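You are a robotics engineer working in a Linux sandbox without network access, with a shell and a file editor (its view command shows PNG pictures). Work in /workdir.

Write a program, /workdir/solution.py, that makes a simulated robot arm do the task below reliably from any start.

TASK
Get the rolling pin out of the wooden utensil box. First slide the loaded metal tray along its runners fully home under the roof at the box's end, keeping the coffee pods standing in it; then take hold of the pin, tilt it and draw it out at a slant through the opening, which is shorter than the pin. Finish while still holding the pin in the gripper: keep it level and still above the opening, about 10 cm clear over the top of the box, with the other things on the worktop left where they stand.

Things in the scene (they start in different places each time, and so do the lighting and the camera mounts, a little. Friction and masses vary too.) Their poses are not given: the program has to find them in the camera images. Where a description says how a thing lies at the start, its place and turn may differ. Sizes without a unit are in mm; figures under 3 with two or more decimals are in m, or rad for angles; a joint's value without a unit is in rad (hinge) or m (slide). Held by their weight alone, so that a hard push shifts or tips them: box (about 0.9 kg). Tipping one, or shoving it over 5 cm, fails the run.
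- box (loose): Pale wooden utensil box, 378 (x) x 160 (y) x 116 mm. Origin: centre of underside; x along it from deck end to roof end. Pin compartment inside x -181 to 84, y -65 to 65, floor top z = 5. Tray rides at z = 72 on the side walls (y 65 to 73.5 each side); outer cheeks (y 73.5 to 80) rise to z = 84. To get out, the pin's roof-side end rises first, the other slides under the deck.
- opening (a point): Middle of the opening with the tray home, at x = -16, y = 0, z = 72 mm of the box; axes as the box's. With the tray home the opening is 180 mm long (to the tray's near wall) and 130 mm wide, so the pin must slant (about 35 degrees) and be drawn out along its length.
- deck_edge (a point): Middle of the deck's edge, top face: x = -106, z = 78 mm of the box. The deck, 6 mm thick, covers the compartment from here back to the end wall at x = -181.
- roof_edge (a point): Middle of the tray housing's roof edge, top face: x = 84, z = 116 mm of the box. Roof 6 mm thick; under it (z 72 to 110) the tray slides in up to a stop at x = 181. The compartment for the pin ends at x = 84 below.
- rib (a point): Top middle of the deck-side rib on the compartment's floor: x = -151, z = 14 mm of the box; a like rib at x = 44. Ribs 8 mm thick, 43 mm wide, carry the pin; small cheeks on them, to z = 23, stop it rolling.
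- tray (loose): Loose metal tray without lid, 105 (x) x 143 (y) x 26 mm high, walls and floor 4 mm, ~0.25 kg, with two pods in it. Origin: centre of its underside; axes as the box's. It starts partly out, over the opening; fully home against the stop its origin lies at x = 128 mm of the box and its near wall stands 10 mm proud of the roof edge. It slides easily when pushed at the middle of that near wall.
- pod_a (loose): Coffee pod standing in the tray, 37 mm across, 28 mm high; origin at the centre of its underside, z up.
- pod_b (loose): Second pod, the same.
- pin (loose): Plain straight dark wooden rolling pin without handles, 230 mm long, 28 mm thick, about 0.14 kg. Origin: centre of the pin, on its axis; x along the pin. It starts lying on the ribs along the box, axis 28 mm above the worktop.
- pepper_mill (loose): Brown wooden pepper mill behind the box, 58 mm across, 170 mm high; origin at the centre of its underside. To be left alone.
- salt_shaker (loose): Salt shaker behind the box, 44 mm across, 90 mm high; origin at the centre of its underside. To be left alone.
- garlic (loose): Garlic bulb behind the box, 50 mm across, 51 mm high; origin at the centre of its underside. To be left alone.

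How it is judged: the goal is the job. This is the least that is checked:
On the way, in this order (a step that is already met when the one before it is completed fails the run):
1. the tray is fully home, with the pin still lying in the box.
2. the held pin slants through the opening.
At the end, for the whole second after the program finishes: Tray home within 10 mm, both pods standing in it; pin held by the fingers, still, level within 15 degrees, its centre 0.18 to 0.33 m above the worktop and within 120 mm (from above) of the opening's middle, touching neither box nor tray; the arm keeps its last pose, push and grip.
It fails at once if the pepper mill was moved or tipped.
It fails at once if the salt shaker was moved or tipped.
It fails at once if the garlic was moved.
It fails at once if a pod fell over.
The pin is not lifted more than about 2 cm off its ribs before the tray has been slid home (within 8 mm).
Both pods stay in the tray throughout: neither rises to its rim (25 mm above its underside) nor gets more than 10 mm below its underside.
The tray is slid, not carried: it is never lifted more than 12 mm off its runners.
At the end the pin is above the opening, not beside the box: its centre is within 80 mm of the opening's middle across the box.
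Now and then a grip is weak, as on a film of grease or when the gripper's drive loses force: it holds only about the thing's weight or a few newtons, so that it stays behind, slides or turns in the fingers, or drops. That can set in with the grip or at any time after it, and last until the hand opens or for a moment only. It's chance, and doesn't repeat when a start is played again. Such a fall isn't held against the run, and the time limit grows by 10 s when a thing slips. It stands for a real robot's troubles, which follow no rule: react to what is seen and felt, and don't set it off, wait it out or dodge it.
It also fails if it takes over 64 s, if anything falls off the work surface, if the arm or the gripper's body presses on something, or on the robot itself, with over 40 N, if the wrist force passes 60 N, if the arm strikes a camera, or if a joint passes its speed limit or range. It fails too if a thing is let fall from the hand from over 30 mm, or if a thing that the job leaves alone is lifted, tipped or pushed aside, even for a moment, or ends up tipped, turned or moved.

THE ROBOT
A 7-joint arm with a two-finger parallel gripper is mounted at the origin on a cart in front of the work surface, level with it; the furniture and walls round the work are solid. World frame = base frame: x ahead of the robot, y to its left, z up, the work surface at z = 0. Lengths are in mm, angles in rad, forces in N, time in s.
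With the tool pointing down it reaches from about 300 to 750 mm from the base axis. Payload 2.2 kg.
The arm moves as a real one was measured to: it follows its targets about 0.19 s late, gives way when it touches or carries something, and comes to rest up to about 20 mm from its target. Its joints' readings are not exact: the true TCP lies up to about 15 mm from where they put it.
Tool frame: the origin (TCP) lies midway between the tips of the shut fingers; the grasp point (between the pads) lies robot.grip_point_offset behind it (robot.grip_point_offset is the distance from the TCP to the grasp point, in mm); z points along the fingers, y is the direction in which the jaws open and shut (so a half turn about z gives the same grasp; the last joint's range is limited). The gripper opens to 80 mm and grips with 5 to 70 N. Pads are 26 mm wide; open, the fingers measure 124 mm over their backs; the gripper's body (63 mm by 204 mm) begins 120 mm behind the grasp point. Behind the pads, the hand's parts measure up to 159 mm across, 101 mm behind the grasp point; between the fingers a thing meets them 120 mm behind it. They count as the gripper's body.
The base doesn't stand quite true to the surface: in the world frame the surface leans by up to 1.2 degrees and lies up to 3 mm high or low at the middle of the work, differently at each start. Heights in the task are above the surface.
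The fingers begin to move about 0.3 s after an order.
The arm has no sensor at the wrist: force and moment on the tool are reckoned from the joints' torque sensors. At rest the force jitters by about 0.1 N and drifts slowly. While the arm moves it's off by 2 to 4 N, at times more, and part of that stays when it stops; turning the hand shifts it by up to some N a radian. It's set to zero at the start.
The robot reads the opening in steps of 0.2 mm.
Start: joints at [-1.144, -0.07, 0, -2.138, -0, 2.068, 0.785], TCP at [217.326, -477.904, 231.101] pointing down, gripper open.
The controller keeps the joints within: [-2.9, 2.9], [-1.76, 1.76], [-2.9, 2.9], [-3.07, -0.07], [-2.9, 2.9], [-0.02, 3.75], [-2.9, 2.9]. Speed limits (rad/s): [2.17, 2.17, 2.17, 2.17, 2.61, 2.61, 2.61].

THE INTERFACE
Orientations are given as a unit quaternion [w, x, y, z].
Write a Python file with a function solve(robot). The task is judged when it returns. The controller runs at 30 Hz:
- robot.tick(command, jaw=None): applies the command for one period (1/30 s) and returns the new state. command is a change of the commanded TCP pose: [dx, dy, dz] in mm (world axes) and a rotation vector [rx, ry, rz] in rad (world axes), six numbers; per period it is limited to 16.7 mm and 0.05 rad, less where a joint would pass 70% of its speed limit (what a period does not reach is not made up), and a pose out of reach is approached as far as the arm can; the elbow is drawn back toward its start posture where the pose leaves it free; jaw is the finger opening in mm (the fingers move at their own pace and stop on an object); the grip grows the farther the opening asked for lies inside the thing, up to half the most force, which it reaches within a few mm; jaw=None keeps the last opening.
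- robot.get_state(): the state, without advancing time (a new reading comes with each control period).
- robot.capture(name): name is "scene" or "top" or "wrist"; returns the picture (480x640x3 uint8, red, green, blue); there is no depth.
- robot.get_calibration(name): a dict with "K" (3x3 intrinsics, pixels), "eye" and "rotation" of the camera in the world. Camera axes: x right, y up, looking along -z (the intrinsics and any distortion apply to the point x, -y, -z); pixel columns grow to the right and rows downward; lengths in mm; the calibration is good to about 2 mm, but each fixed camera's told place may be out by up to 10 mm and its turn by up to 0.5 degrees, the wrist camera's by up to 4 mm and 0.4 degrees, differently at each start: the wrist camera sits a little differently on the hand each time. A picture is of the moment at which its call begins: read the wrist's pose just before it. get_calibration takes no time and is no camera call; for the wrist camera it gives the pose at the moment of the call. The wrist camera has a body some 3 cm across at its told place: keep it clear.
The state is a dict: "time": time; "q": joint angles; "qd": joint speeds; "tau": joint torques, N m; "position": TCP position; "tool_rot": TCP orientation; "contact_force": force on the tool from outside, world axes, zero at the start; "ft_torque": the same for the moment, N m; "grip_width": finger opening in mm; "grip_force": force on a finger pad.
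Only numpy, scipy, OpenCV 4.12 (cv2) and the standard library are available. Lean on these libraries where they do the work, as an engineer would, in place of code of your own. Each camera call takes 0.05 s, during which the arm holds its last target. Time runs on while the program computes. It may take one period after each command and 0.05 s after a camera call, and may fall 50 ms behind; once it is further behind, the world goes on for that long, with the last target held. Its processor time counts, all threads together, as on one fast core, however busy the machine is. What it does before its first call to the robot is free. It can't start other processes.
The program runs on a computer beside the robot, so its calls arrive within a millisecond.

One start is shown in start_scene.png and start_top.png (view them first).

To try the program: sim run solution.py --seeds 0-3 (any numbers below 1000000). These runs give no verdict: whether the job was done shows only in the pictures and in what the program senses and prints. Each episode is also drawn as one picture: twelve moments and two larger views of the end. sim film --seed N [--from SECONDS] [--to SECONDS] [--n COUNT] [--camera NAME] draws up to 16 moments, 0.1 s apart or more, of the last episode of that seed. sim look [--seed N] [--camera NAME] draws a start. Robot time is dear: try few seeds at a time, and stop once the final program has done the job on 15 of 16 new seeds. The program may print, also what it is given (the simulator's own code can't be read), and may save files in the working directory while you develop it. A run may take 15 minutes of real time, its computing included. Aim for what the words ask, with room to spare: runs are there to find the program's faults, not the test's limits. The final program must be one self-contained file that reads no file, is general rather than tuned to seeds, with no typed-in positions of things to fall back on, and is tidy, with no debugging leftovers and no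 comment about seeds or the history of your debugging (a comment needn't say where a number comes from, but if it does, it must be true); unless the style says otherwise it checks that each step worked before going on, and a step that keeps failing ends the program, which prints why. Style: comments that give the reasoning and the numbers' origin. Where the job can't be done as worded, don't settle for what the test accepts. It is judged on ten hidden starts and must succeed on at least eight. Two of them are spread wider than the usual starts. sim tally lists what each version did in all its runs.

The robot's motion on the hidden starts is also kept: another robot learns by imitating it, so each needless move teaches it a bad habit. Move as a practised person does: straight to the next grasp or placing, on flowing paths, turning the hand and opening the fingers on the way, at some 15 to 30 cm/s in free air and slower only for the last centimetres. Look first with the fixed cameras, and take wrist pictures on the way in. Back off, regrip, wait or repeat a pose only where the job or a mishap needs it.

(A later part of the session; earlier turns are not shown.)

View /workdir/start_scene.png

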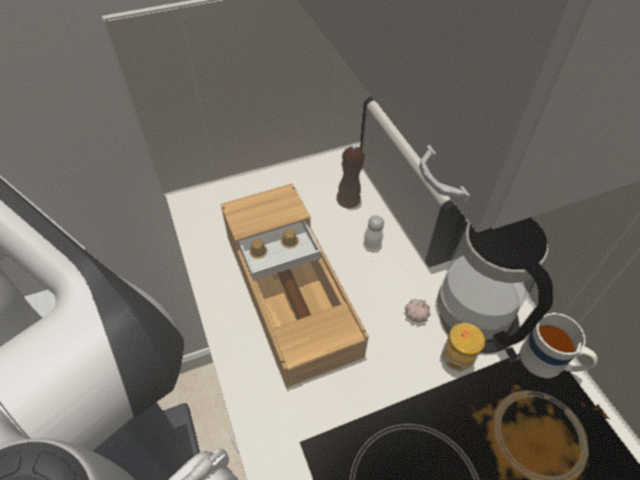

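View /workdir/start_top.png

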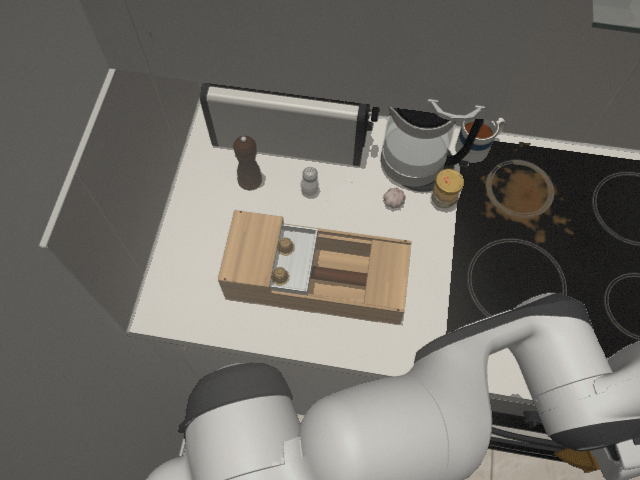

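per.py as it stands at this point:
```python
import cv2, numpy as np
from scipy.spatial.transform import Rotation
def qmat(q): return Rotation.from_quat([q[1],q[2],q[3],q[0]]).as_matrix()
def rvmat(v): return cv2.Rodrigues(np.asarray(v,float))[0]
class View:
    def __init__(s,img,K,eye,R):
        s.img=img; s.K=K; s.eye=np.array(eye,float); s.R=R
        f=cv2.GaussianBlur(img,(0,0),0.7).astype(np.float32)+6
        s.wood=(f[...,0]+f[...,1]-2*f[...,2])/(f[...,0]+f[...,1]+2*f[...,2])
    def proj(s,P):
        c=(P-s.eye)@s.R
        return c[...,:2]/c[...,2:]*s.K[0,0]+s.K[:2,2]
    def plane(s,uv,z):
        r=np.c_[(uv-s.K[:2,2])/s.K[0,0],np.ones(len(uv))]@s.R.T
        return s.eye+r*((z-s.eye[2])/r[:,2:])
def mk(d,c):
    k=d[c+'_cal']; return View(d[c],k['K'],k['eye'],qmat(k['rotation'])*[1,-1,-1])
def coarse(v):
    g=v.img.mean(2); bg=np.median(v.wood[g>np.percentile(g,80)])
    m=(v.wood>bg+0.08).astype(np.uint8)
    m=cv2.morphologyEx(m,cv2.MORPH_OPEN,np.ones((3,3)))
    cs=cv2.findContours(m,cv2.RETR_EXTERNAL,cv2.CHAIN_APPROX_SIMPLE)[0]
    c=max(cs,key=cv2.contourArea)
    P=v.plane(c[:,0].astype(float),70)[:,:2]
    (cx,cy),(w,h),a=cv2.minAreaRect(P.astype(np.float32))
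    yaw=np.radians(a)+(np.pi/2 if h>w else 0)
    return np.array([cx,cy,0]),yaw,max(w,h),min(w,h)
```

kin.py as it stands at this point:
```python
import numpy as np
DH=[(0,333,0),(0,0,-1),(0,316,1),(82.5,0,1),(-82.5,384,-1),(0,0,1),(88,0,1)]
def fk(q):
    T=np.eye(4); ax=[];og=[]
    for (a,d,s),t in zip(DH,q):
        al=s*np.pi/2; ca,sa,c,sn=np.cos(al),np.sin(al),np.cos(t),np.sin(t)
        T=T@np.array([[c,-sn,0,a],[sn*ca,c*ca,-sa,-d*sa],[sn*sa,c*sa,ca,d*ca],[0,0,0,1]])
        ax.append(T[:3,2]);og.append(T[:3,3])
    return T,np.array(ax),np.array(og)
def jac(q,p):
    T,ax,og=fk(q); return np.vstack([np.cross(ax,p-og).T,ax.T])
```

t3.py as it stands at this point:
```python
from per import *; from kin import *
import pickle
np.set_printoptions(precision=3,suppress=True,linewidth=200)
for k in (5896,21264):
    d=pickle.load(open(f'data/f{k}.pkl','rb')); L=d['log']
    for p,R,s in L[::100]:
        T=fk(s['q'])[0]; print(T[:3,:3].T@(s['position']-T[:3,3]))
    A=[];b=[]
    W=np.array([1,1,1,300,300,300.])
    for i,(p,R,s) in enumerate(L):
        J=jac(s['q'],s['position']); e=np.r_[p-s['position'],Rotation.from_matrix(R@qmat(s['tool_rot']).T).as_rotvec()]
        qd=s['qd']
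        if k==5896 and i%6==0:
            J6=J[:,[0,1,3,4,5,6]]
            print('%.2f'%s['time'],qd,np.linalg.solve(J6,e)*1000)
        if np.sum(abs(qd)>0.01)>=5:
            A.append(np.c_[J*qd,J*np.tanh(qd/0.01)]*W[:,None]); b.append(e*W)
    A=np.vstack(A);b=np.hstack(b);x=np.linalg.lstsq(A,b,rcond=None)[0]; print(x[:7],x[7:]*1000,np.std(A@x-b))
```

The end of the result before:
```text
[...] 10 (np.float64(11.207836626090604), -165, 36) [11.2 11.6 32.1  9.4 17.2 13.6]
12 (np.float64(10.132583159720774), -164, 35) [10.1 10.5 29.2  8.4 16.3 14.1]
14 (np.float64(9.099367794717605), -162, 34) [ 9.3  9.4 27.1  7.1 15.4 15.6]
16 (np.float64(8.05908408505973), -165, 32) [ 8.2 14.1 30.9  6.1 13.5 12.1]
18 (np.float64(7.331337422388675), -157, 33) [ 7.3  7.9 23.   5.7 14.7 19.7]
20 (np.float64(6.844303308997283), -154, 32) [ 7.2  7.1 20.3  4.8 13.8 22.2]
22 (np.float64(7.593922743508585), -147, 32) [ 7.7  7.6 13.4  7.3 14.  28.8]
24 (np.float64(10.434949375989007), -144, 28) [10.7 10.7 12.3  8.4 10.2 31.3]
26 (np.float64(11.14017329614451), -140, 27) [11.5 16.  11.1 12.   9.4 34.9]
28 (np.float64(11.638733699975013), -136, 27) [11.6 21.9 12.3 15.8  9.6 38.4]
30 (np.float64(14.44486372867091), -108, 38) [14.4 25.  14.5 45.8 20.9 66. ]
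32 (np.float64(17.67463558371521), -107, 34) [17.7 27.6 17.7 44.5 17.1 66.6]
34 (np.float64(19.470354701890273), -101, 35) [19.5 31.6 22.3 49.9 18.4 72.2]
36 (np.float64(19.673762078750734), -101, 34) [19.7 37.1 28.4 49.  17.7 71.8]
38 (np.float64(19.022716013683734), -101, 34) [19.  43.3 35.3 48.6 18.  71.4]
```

```bash
cd /workdir; cat > t3.py <<'E'
from per import *; from kin import *
import pickle
np.set_printoptions(precision=4,suppress=True,linewidth=200)
for k in (5896,21264):
    d=pickle.load(open(f'data/f{k}.pkl','rb')); L=d['log']
    W=np.array([1,1,1,300,300,300.])
    t=np.array([s['time'] for _,_,s in L]); QD=np.array([s['qd'] for _,_,s in L]); QDD=np.gradient(QD,t,axis=0)
    for dl in range(0,5):
      A=[];b=[]
      for i,(p,R,s) in enumerate(L):
        if i<6: continue
        p,R,_=L[i-dl]
        J=jac(s['q'],s['position']); e=np.r_[p-s['position'],Rotation.from_matrix(R@qmat(s['tool_rot']).T).as_rotvec()]
        qd=s['qd']
        if np.all(abs(qd[[0,1,3]])>0.02):
            A.append((np.c_[J@qd,J@QDD[i],J*np.tanh(qd/0.005)]*W[:,None])[:3]); b.append((e*W)[:3])
      A=np.vstack(A);b=np.hstack(b);x=np.linalg.lstsq(A,b,rcond=1e-4)[0]; print(dl,x[:2],x[2:]*1000,np.std(A@x-b))
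# fingertip close-ups
ims=[cv2.resize(pickle.load(open(f'data/seed{i}.pkl','rb'))['wrist'][250:330,225:445,::-1],None,fx=4,fy=4,interpolation=cv2.INTER_CUBIC) for i in range(8)]
cv2.imwrite('pics/z.png',np.vstack([np.hstack(ims[i:i+2]) for i in (0,2,4,6)]))
E
python3 t3.py
```

View /workdir/pics/z.png

```text
0 [0.2337 0.0192] [-14.3691   3.3258   2.2573   5.1918 -18.4757   8.6851   0.    ] 3.035340601093026
1 [0.1991 0.0145] [-13.6641   4.0364   2.4651   5.781  -17.6354  10.0024   0.    ] 2.955820460903818
2 [0.1644 0.0105] [-13.0203   4.6083   2.677    6.2512 -16.7876  11.063    0.    ] 2.8983551601580517
3 [0.1299 0.0072] [-12.485    5.0257   2.8856   6.5823 -16.0329  11.8349   0.    ] 2.859532417618794
4 [0.0957 0.0047] [-12.0974   5.2839   3.0866   6.764  -15.4567  12.2983   0.    ] 2.836139355820418
0 [0.1926 0.0155] [-1.5077  1.7622  2.1871  6.4153  8.2188  6.0151  0.    ] 2.7799175192433085
1 [0.1592 0.0111] [-1.1831  2.348   2.2381  6.8821  8.2396  6.6029  0.    ] 2.769376238710399
2 [0.1258 0.0073] [-0.9473  2.8069  2.2904  7.2194  8.2385  7.0425  0.    ] 2.76867930516426
3 [0.0928 0.0041] [-0.8177  3.1285  2.3291  7.416   8.1706  7.315   0.    ] 2.773997504874021
4 [0.0601 0.0017] [-0.8103  3.3034  2.3377  7.4609  7.9914  7.4011  0.    ] 2.7833491724860124
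```

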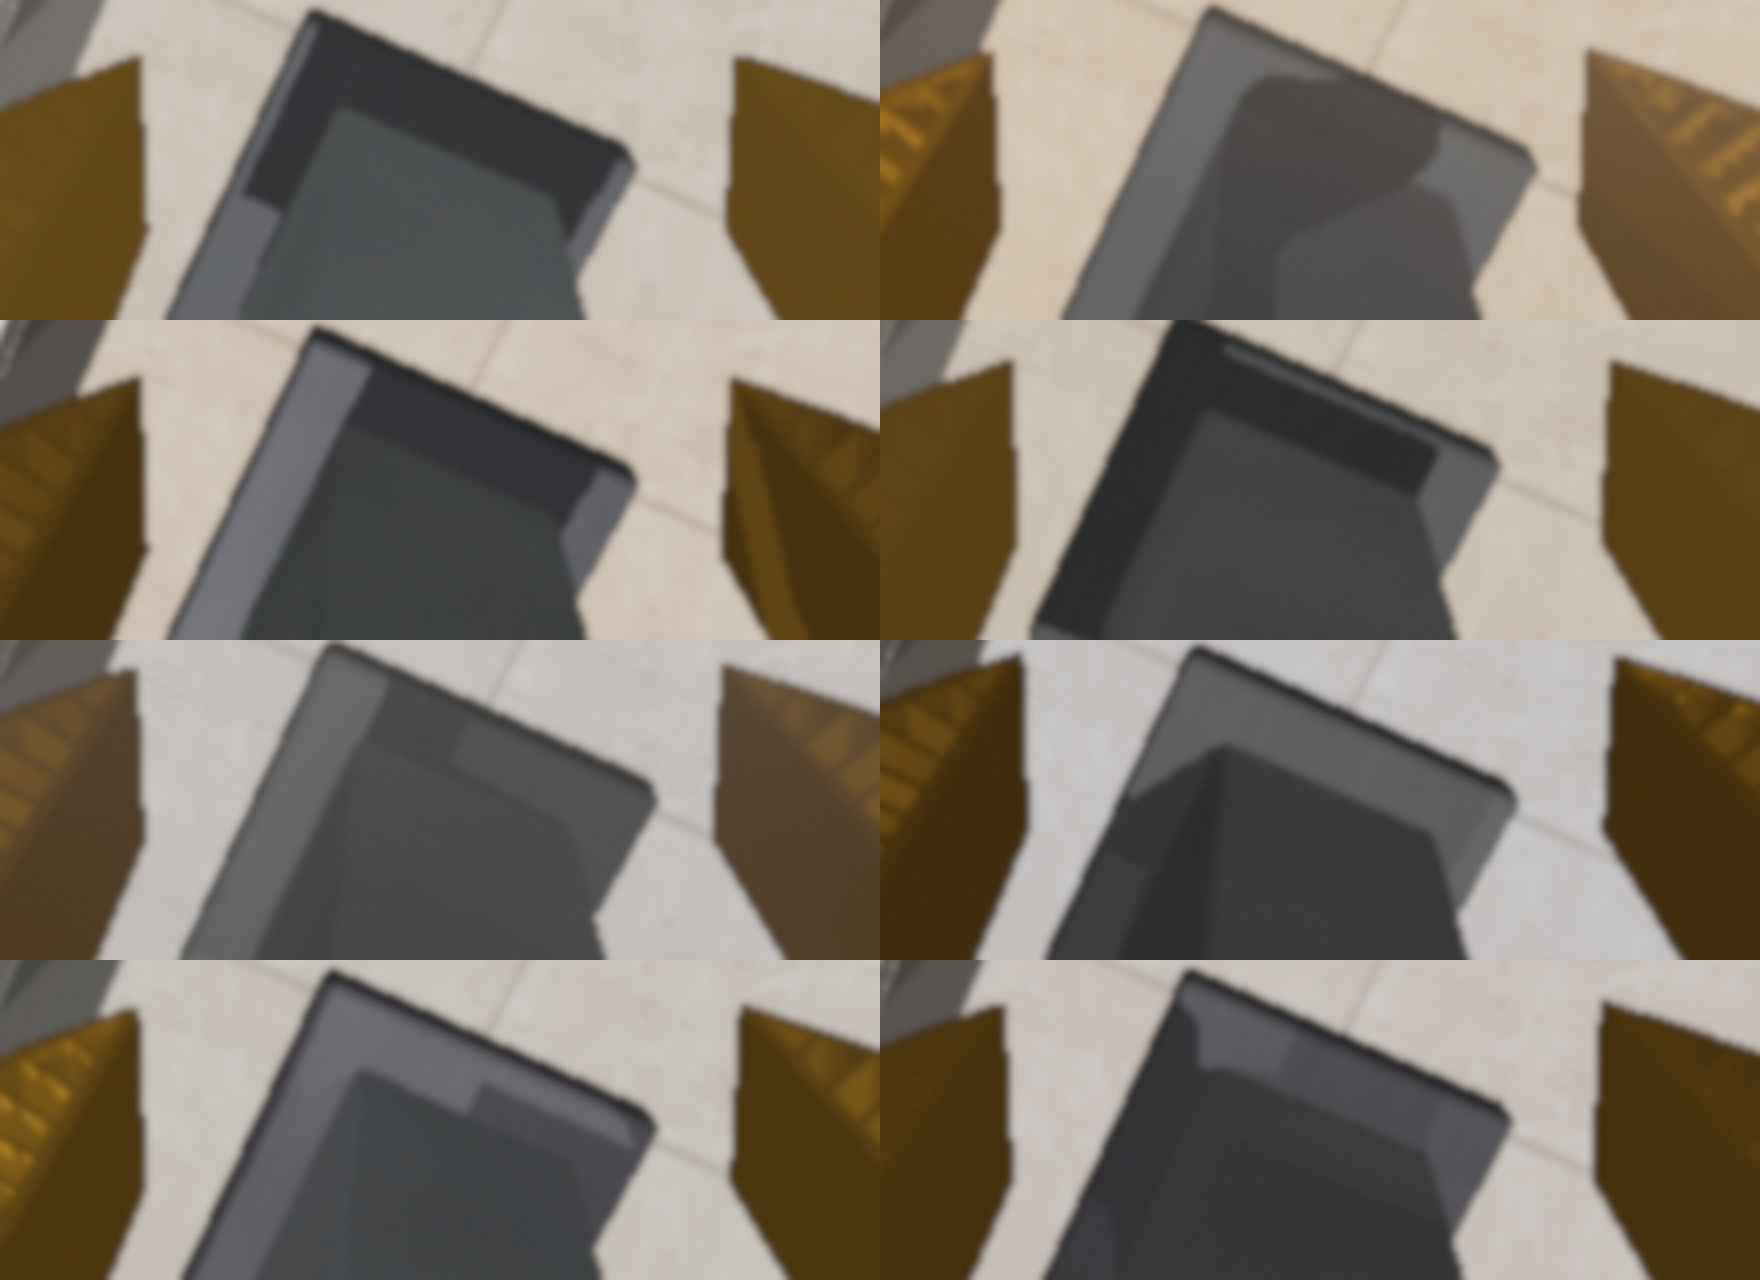

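```bash
cd /workdir; cat > solution.py <<'E'
"""Slide the tray home, then draw the rolling pin out of the box at a slant.

Lengths are in mm, angles in rad.  All planning is done in the box's frame (x from
deck to roof, z up).  The fixed cameras give that frame roughly; wrist pictures taken
on the way pin it down relative to the hand, which cancels the error in the joints'
readings.  A pose in the box's frame is [x, y, z, yaw, slant], where a positive slant
raises the roof-side end of the pin (or of the hand's x axis).
"""
import cv2
import numpy as np
from scipy.interpolate import CubicHermiteSpline, PchipInterpolator
from scipy.spatial.transform import Rotation

cv2.setNumThreads(1)  # all threads' time is charged together, so more gain nothing

# ---- Sizes from the task's description ----
PIN_HALF, PIN_R, PIN_REST_Z = 115.0, 14.0, 28.0
DECK_X, ROOF_X, OPENING_X, BOX_TOP = -106.0, 84.0, -16.0, 116.0
WALL_HOME = 75.5  # tray's near wall when home: origin at 128 less half of 105
PAD_HALF = 13.0
# What can hide the pin, as (low corner, high corner): deck, roof end, end wall, sides.
BOX_SOLIDS = np.array([
    [[-189, -73, 72], [-106, 73, 78]], [[84, -80, 0], [189, 80, 116]],
    [[-189, -80, 0], [-181, 80, 78]],
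    [[-189, 65, 0], [84, 80, 72]], [[-189, 73.5, 0], [84, 80, 84]],
    [[-189, -80, 0], [84, -65, 72]], [[-189, -80, 0], [84, -73.5, 84]]], float)

PERIOD = 1 / 30
HAND_DOWN = np.diag([1.0, -1.0, -1.0])  # fingers down, wrist camera on the roof side
X, Y, Z = np.eye(3)


class Failure(Exception):
    """A step that cannot be made to work; the message says why."""


# ------------------------------------------------------------------ geometry

def quat_matrix(q):
    return Rotation.from_quat([q[1], q[2], q[3], q[0]]).as_matrix()


def turn(rotvec):
    return cv2.Rodrigues(np.asarray(rotvec, float))[0]


def rotvec_of(matrix):
    return cv2.Rodrigues(np.ascontiguousarray(matrix))[0].ravel()


def attitude(pose):
    """Rotation matrix of a pose's yaw and slant; its first column is the long axis."""
    return turn(Z * pose[3]) @ turn(-Y * pose[4])


def frame_axes(frame):
    """The box's frame is [x, y, z, yaw, lean about its x, lean about its y]."""
    return turn(Z * frame[3]) @ turn([frame[4], frame[5], 0])


def hidden(points, eye, solids):
    """Which points have one of the solids between them and the eye (slab test)."""
    ray = (eye - points)[:, None, None, :] + 1e-9
    t = (solids[None] - points[:, None, None, :]) / ray
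    enter, leave = t.min(2).max(2), t.max(2).min(2)
    return (leave > np.maximum(enter, 0) + 0.004).any(1)  # grazing rays still see


def tray_solid(wall):
    return np.array([[[wall, -71.5, 72], [wall + 105, 71.5, 98]]])


# -------------------------------------------------------------------- vision

class View:
    """A picture with its camera: axes are columns right, down, forward."""

    def __init__(self, image, K, eye, axes, clear):
        self.image, self.K, self.eye, self.axes, self.clear = image, K, eye, axes, clear

    @classmethod
    def take(cls, robot, name):
        cal = robot.get_calibration(name)
        image = cv2.GaussianBlur(robot.capture(name).astype(np.float32), (5, 5), 0.8)
        axes = quat_matrix(cal["rotation"]) * [1, -1, -1]  # told as y up, looking along -z
        return cls(image, np.array(cal["K"]), np.array(cal["eye"], float), axes,
                   np.ones(image.shape[:2], np.uint8))

    def seen_from(self, origin, axes):
        """The same view, with coordinates taken in another frame."""
        return View(self.image, self.K, (self.eye - origin) @ axes, axes.T @ self.axes, self.clear)

    def in_box(self, frame):
        return self.seen_from(frame[:3], frame_axes(frame))

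    def project(self, points):
        c = (points - self.eye) @ self.axes
        return c[..., :2] / np.maximum(c[..., 2:], 1.0) * self.K[0, 0] + self.K[:2, 2]

    def rays(self, pixels):
        flat = (pixels - self.K[:2, 2]) / self.K[0, 0]
        return np.c_[flat, np.ones(len(flat))] @ self.axes.T

    def on_plane(self, pixels, z):
        rays = self.rays(pixels)
        return self.eye + rays * (z - self.eye[2]) / rays[:, 2:]

    def sample(self, pixels):
        """Colours at a 2-D array of pixels, and which of them show the scene."""
        at = pixels.astype(np.float32)
        return (cv2.remap(self.image, at, None, cv2.INTER_LINEAR),
                cv2.remap(self.clear, at, None, cv2.INTER_NEAREST) > 0)


# Each colour cue returns a ratio, which shadows leave alone and so says what an edge
# is, and a linear measure, which blur does not skew and so says where it is.

def yellow(rgb):
    """High on wood and on the fingers, low on the worktop and the tray."""
    warm, blue = rgb[..., 0] + rgb[..., 1], 2 * rgb[..., 2]
    return (warm - blue) / (warm + blue + 24), warm - blue


def not_yellow(rgb):
    ratio, linear = yellow(rgb)
    return -ratio, -linear


def dark_red(rgb):
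    """High on the pin, low on pale wood, tray and worktop."""
    red, green = rgb[..., 0], rgb[..., 1]
    return (red - green) / (red + green + 8), -green


def dark_yellow(rgb):
    """High on the fingers, which are darker than the floor behind them."""
    return yellow(rgb)[0], -rgb[..., 2]


def edge_points(start, end, outward, step=7.0):
    """Rows of (point, tangent, outward direction) along a straight edge."""
    start, end = np.array(start, float), np.array(end, float)
    length = np.linalg.norm(end - start)
    count = max(int(length / step), 2)
    rows = np.empty((count, 3, 3))
    rows[:, 0] = start + np.outer((np.arange(count) + 0.5) / count, end - start)
    rows[:, 1], rows[:, 2] = (end - start) / length, outward
    return rows


def match_edges(view, edges, cue, reach):
    """Search across each model edge, `reach` pixels each way, for the cue's fall.

    Returns the pixels found, the search directions, which edges were found and which
    were in sight at all.
    """
    at = view.project(edges[:, 0])
    along = view.project(edges[:, 0] + edges[:, 1]) - at
    normal = along[:, ::-1] * [1, -1] / (np.linalg.norm(along, axis=1)[:, None] + 1e-9)
    out = view.project(edges[:, 0] + edges[:, 2]) - at
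    normal *= np.sign((normal * out).sum(1))[:, None]
    steps = np.arange(-reach - 3, reach + 4)
    rgb, clear = view.sample(at[:, None] + steps[:, None] * normal[:, None])
    ratio, linear = cue(rgb)
    fall = (ratio[:, :-6] - ratio[:, 6:]) * (clear[:, :-6] & clear[:, 6:])
    slope = np.maximum(linear[:, 2:-4] - linear[:, 4:-2], 0)
    score = np.where(fall > 0.03, np.minimum(fall, 0.1) * slope, 0)  # 0.03: above noise
    best = score.argmax(1)
    row, inner = np.arange(len(best)), np.clip(best, 1, 2 * reach - 1)
    a, b, c = (slope[row, inner + k] for k in (-1, 0, 1))
    offset = inner - reach + np.clip(0.5 * (c - a) / np.maximum(2 * b - a - c, 1e-6), -1, 1)
    in_sight = clear[:, reach] & clear[:, reach + 6]
    return at + offset[:, None] * normal, normal, score[row, best] > 0.2, in_sight


def fit_edges(scenes, guess, spread, cue, reaches):
    """Fit parameters so that model edges lie on the pictures' edges.

    Each scene maps parameters to (view, edges, visible).  `spread` is the prior's
    standard deviation about the guess.  The search narrows through `reaches`, and
    each search is followed by robust Gauss-Newton steps.  Returns the parameters, and
    for every scene which edges agree with them and which were in sight.
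    """
    guess, spread = np.array(guess, float), np.array(spread, float)
    params = guess.copy()
    for reach in reaches:
        rows, misses, matches = [], [], []
        for scene in scenes:
            view, edges, visible = scene(params, params)
            found, normal, ok, in_sight = match_edges(view, edges, cue, reach)
            ok &= visible
            at = view.project(edges[:, 0])
            columns = []
            for nudge in np.diag(spread * 1e-3):
                moved_view, moved, _ = scene(params + nudge, params)
                columns.append(((moved_view.project(moved[:, 0]) - at) * normal).sum(1) * 1e3)
            rows.append(np.array(columns).T)
            misses.append(((found - at) * normal).sum(1))
            matches.append((ok, in_sight & visible))
        ok = np.concatenate([m[0] for m in matches])
        jacobian, miss = np.vstack(rows)[ok], np.concatenate(misses)[ok]
        step = np.zeros(len(params))
        for scale in np.geomspace(reach, max(reach / 10, 0.8), 6):
            # Neighbouring samples share their errors, so each counts as 2 pixels off.
            weight = 0.25 / (1 + ((miss - jacobian @ step) / scale) ** 2) ** 2
            step = np.linalg.solve((jacobian.T * weight) @ jacobian + np.eye(len(step)),
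                                   (jacobian.T * weight) @ miss - (params - guess) / spread)
        params = params + step * spread
    agree = [ok & (abs(miss - row @ step) < 1.5)
             for (ok, _), miss, row in zip(matches, misses, rows)]
    return params, agree, [m[1] for m in matches]
E
cat >> solution.py <<'E'


def box_edges():
    """The box's outer edges, with the normals of the two faces that meet in each."""
    edges = []
    for s in (1, -1):
        y, side = 80 * s, s * Y
        edges += [((-189, y, 84), (84, y, 84), Z, side), ((84, y, 116), (189, y, 116), Z, side),
                  ((-189, y, 0), (189, y, 0), -Z, side), ((-189, y, 0), (-189, y, 84), -X, side),
                  ((189, y, 0), (189, y, 116), X, side), ((84, y, 84), (84, y, 116), -X, side)]
    edges += [((189, -80, 116), (189, 80, 116), Z, X), ((189, -80, 0), (189, 80, 0), -Z, X),
              ((-189, -73, 78), (-189, 73, 78), Z, -X), ((-189, -80, 0), (-189, 80, 0), -Z, -X),
              # The roof's edge, upper and lower, stands out against the tray.
              ((84, -66, 116), (84, 66, 116), Z, -X), ((84, -66, 110), (84, 66, 110), -Z, -X)]
    rows = [edge_points(a, b, m + n, 6.0) for a, b, m, n in edges]
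    faces = [np.tile([m, n], (len(r), 1, 1)) for r, (_, _, m, n) in zip(rows, edges)]
    return np.vstack(rows), np.vstack(faces)


BOX_EDGES, BOX_FACES = box_edges()


def fit_box(views, guess, spread, reaches):
    """Fit the box's outline.  Returns its frame and the share of the outline found."""
    def scene_of(view):
        eye = view.in_box(guess).eye
        facing = np.einsum("nfk,nk->nf", BOX_FACES, eye - BOX_EDGES[:, 0]) > 0
        edges = BOX_EDGES[facing[:, 0] != facing[:, 1]]  # one face towards us, one away
        solids = np.array([[[-189, -80, 0], [189, 80, 72]], [[84, -80, 110], [189, 80, 116]]])
        visible = ~hidden(edges[:, 0], eye, solids)
        return lambda frame, _: (view.in_box(frame), edges, visible)

    frame, agree, in_sight = fit_edges([scene_of(v) for v in views], guess, spread, yellow, reaches)
    return frame, sum(a.sum() for a in agree) / max(sum(s.sum() for s in in_sight), 30)


def find_box(top, scene):
    """The box's frame from the fixed cameras, with nothing known beforehand."""
    ratio = yellow(top.image)[0]
    light = top.image[::4, ::4, 1]
    worktop = np.median(ratio[::4, ::4][light >= np.percentile(light, 80)])  # the lamp's tint
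    wood = cv2.morphologyEx((ratio > worktop + 0.07).astype(np.uint8), cv2.MORPH_OPEN,
                            np.ones((3, 3), np.uint8))
    # Closing bridges the tray, which all but cuts the box's wood in two.
    wood = cv2.morphologyEx(wood, cv2.MORPH_CLOSE, np.ones((5, 5), np.uint8))
    blobs = cv2.findContours(wood, cv2.RETR_EXTERNAL, cv2.CHAIN_APPROX_SIMPLE)[0]
    best, best_share = None, 0.0
    for blob in sorted(blobs, key=cv2.contourArea, reverse=True)[:3]:
        outline = top.on_plane(blob[:, 0].astype(float), 70.0)[:, :2]
        (x, y), (w, h), degrees = cv2.minAreaRect(outline.astype(np.float32))
        if not 300 < max(w, h) < 520:
            continue
        yaw = np.radians(degrees) + (np.pi / 2 if h > w else 0)
        for flip in (0, np.pi):  # the roof may be at either end of the blob
            guess = np.array([x, y, 0, yaw + flip, 0, 0])
            for views, reaches in (([top], (16, 6)), ([top, scene], (20, 8))):
                guess, share = fit_box(views, guess, [20, 20, 3, 0.1, 0.005, 0.005], reaches)
            # The two cameras disagree by their mounting errors, so judge each alone.
            share = np.mean([fit_box([v], guess, [10, 10, 10, 0.02, 0.01, 0.01], (10, 4))[1]
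                             for v in (top, scene)])
            if share > best_share:
                best, best_share = guess, share
    if best_share < 0.5:
        raise Failure("the fixed cameras do not show the box")
    return best


def find_tray(view):
    """The x of the tray's near wall in a view given in the box's frame, or None.

    Walks along the box at several offsets and takes the first wood-to-metal step.
    """
    xs = np.arange(DECK_X + 10, ROOF_X + 2, 0.5)
    grid = np.empty((12, len(xs), 3))
    grid[..., 0] = xs
    grid[..., 1] = np.r_[-55:-19:7, 20:56:7][:, None]  # beside the pin
    # The wall's outline is its top edge seen from behind, its foot seen from in front.
    grid[..., 2] = np.where(view.eye[0] > xs, 98.0, 72.0)
    rgb, clear = view.sample(view.project(grid))
    ratio = yellow(rgb)[0]
    gap = 4  # samples each side of the step: 2 mm
    fall = (ratio[:, :-2 * gap] - ratio[:, 2 * gap:]) * (clear[:, :-2 * gap] & clear[:, 2 * gap:])
    fall = np.percentile(fall, 40, axis=0)  # a pod's edge shows in few of the rows
    best = fall.argmax()
    if fall[best] < 0.03:
        return None
    return xs[best + gap]


def pin_edges(pin, eye, about):
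    """The outline of the pin seen from `eye`: both flanks, then both ends' rims.

    Which half of a rim shows is decided at the pose `about`, so that it does not flip
    while the fit takes differences.
    """
    axis = attitude(pin)[:, 0]
    to_eye = eye - pin[:3]
    to_eye -= axis * (to_eye @ axis)
    distance = np.linalg.norm(to_eye)
    up = to_eye / distance
    side, graze = np.cross(axis, up), min(PIN_R / distance, 0.9)
    rows = np.empty((2 * len(FLANK) + 2 * len(RIM), 3, 3))
    for i, s in enumerate((1, -1)):
        out = graze * up + s * np.sqrt(1 - graze ** 2) * side
        flank = rows[i * len(FLANK):(i + 1) * len(FLANK)]
        flank[:, 0] = pin[:3] + np.outer(FLANK, axis) + PIN_R * out
        flank[:, 1], flank[:, 2] = axis, out
        near = -1 if s * (eye - about[:3]) @ attitude(about)[:, 0] > PIN_HALF else 1
        radial = np.outer(near * np.cos(RIM), up) + np.outer(np.sin(RIM), side)
        rim = rows[2 * len(FLANK) + i * len(RIM):][:len(RIM)]
        rim[:, 0] = pin[:3] + s * PIN_HALF * axis + PIN_R * radial
        rim[:, 1] = np.outer(-near * np.sin(RIM), up) + np.outer(np.cos(RIM), side)
        rim[:, 2] = s * axis
    return rows


FLANK = np.linspace(-110, 110, 45)  # stations along the pin
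RIM = np.linspace(-0.7, 0.7, 9)  # angles round an end's rim


def fit_pin(views, guess, spread, reaches, wall=WALL_HOME):
    """Fit the pin in views given in the box's frame.

    Returns its pose, the share of its outline found, and whether an end was found.
    """
    solids = np.vstack([BOX_SOLIDS, tray_solid(wall)])

    def scene_of(view):
        def scene(pin, about):
            edges = pin_edges(pin, view.eye, about)
            return view, edges, pin is about and ~hidden(edges[:, 0], view.eye, solids)
        return scene

    pin, agree, in_sight = fit_edges([scene_of(v) for v in views], guess, spread, dark_red, reaches)
    share = sum(a.sum() for a in agree) / max(sum(s.sum() for s in in_sight), 20)
    return pin, share, any(a[2 * len(FLANK):].sum() >= 4 for a in agree)


def camera_shift(view, width):
    """Where the wrist camera really sits, less its told place, in the tool's frame.

    `view` is in the tool's frame and shows the open fingertips, whose place is known.
    """
    edges = []
    for s in (1, -1):
        y = s * width / 2
        edges += [edge_points((10, y, 0), (-10, y, 0), -s * Y, 1.5),  # the tip
                  edge_points((-12.5, y, -4), (-12.5, y, -30), -X, 2.0),  # far edge of the pad
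                  edge_points((12.5, y + s * 2.4, -4), (12.5, y + s * 7.0, -16), X, 1.0)]  # the back
    edges = np.vstack(edges)

    def scene(shift, _):
        return view.seen_from(-shift, np.eye(3)), edges, np.ones(len(edges), bool)

    shift, (agree,), _ = fit_edges([scene], np.zeros(3), [4, 4, 4], dark_yellow, (14, 6, 3))
    return shift if agree.mean() > 0.5 else np.zeros(3)


def mask_fingers(view, width):
    """Mark the fingers in a wrist view given in the tool's frame as not showing the scene."""
    # A finger's wedge, as measured in wrist pictures: (beyond the pad's face, z).
    wedge = [(-1, 2), (4, 2), (36, -90), (42, -135), (-1, -135)]
    for s in (1, -1):
        corners = np.array([(x, s * (width / 2 + y), z) for y, z in wedge for x in (-14, 14)])
        cv2.fillConvexPoly(view.clear, cv2.convexHull(view.project(corners).astype(np.int32)), 0)
    view.clear[455:] = 0  # the gripper's body can show in the lowest rows
E
cat > t4.py <<'E'
from solution import *
import solution as S, pickle,time
np.set_printoptions(precision=3,suppress=True,linewidth=200)
class Fake:
    def __init__(s,d): s.d=d
    def get_calibration(s,n): return s.d[n+'_cal']
    def capture(s,n): return s.d[n]
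def draw(v,P,col,im=None,k=1):
    if im is None: im=cv2.resize(v.image[:,:,::-1].astype(np.uint8),None,fx=k,fy=k); 
    for u in v.project(P): cv2.circle(im,tuple(((u+.5)*k).astype(int)),1,col,-1)
    return im
if __name__=='__main__':
  for i in range(8):
    d=pickle.load(open(f'data/seed{i}.pkl','rb')); r=Fake(d); t=time.process_time()
    top,sc=View.take(r,'top'),View.take(r,'scene'); f=find_box(top,sc)
    ft=[fit_box([v],f,[10,10,10,.02,.01,.01],(10,4)) for v in (top,sc)]
    w=View.take(r,'wrist'); s=d['state']; w=w.seen_from(s['position'],quat_matrix(s['tool_rot']))
    print(i,f,[round(x[1],2) for x in ft],find_tray(top.in_box(ft[0][0])),find_tray(sc.in_box(ft[1][0])),camera_shift(w,s['grip_width']),'%.3f'%(time.process_time()-t))
  ims=[]
  for k in (5896,21264):
    d=pickle.load(open(f'data/f{k}.pkl','rb')); r=Fake(d); f=find_box(View.take(r,'top'),View.take(r,'scene')); print(f)
    s=d['state']; sh=camera_shift(View.take(r,'wrist').seen_from(s['position'],quat_matrix(s['tool_rot'])),s['grip_width'])
    for e in d['shots']:
        t=time.process_time()
        v=View.take(Fake(e),'wrist'); s=e['state']; R=quat_matrix(s['tool_rot']); v.eye+=R@sh
        mask_fingers(v.seen_from(s['position'],R),s['grip_width'])
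        g,share=fit_box([v],f,[15,15,10,.03,.015,.015],(45,14,5,3)); b=v.in_box(g); w=find_tray(b)
        pin,ps,en=fit_pin([b],[-53,0,28,0,0],[1,5,5,.03,.03],(10,4),w or 75)
        print(g,'%.2f'%share,w,pin,'%.2f'%ps,'%.3f'%(time.process_time()-t))
        im=draw(b,BOX_EDGES[:,0],(0,0,255)); im[v.clear==0]//=2; ims.append(im)
  cv2.imwrite('pics/z.png',np.vstack([np.hstack(ims[i:i+3]) for i in (0,5)]))
E
python3 t4.py
```

View /workdir/pics/z.png

```text
0 [516.32   74.666  12.949   1.366  -0.001  -0.003] [np.float64(0.84), np.float64(1.0)] 21.5 21.0 [2.229 0.027 1.638] 0.100
1 [506.732 -28.128 -12.589   1.75    0.      0.004] [np.float64(0.93), np.float64(0.96)] -3.5 -3.5 [1.465 3.815 0.967] 0.107
2 [490.523  13.176   2.94    1.409   0.      0.   ] [np.float64(0.93), np.float64(1.0)] 11.5 12.0 [2.829 0.302 0.313] 0.079
3 [520.43   49.026  -1.87    1.603  -0.002   0.   ] [np.float64(0.91), np.float64(0.77)] -13.0 -15.0 [0.054 1.022 2.181] 0.091
4 [535.676  56.431  -1.981   1.4     0.003  -0.002] [np.float64(0.87), np.float64(1.0)] 12.5 14.0 [-0.957  1.085 -2.249] 0.078
5 [450.498  94.456  -2.432   1.482  -0.002  -0.004] [np.float64(0.98), np.float64(1.0)] -15.5 -16.5 [-2.67   0.002 -0.559] 0.128
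6 [526.745 107.281  -3.4     1.519   0.      0.   ] [np.float64(0.91), np.float64(0.97)] 30.5 30.5 [ 0.508 -0.167  3.261] 0.063
7 [444.837  26.844   4.232   1.452  -0.003  -0.001] [np.float64(0.99), np.float64(0.99)] -4.0 -3.5 [0.538 1.98  1.652] 0.082
[516.32   74.666  12.949   1.366  -0.001  -0.003]
[530.038  69.      4.254   1.375  -0.007  -0.001] 0.99 21.0 [-53.     -0.535  25.036  -0.001  -0.   ] 0.97 0.023
[529.519  70.666   4.775   1.377  -0.008  -0.003] 0.99 21.0 [-53.     -0.393  25.089  -0.001  -0.003] 1.02 0.025
[529.686  70.799   5.569   1.378  -0.006  -0.006] 0.94 22.0 [-53.     -0.429  24.202  -0.003   0.002] 1.00 0.025
[526.923  66.219   1.84    1.373  -0.007   0.013] 1.00 20.5 [-53.      0.033  26.352  -0.002  -0.   ] 1.08 0.025
[506.732 -28.128 -12.589   1.75    0.      0.004]
[512.963 -50.863   1.162   1.747   0.001   0.013] 1.00 -4.0 [-53.      0.426  28.299   0.     -0.   ] 1.00 0.024
[512.539 -48.836   1.851   1.749  -0.      0.013] 0.99 -3.5 [-53.      0.569  28.455  -0.002   0.   ] 1.05 0.027
[513.765 -48.212   2.376   1.749  -0.003   0.01 ] 1.00 None [-53.      0.605  27.816   0.006   0.002] 0.49 0.025
[509.507 -53.507  -2.431   1.74    0.002   0.031] 1.01 None [-53.     -0.116  26.648  -0.001   0.002] 0.58 0.025
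```

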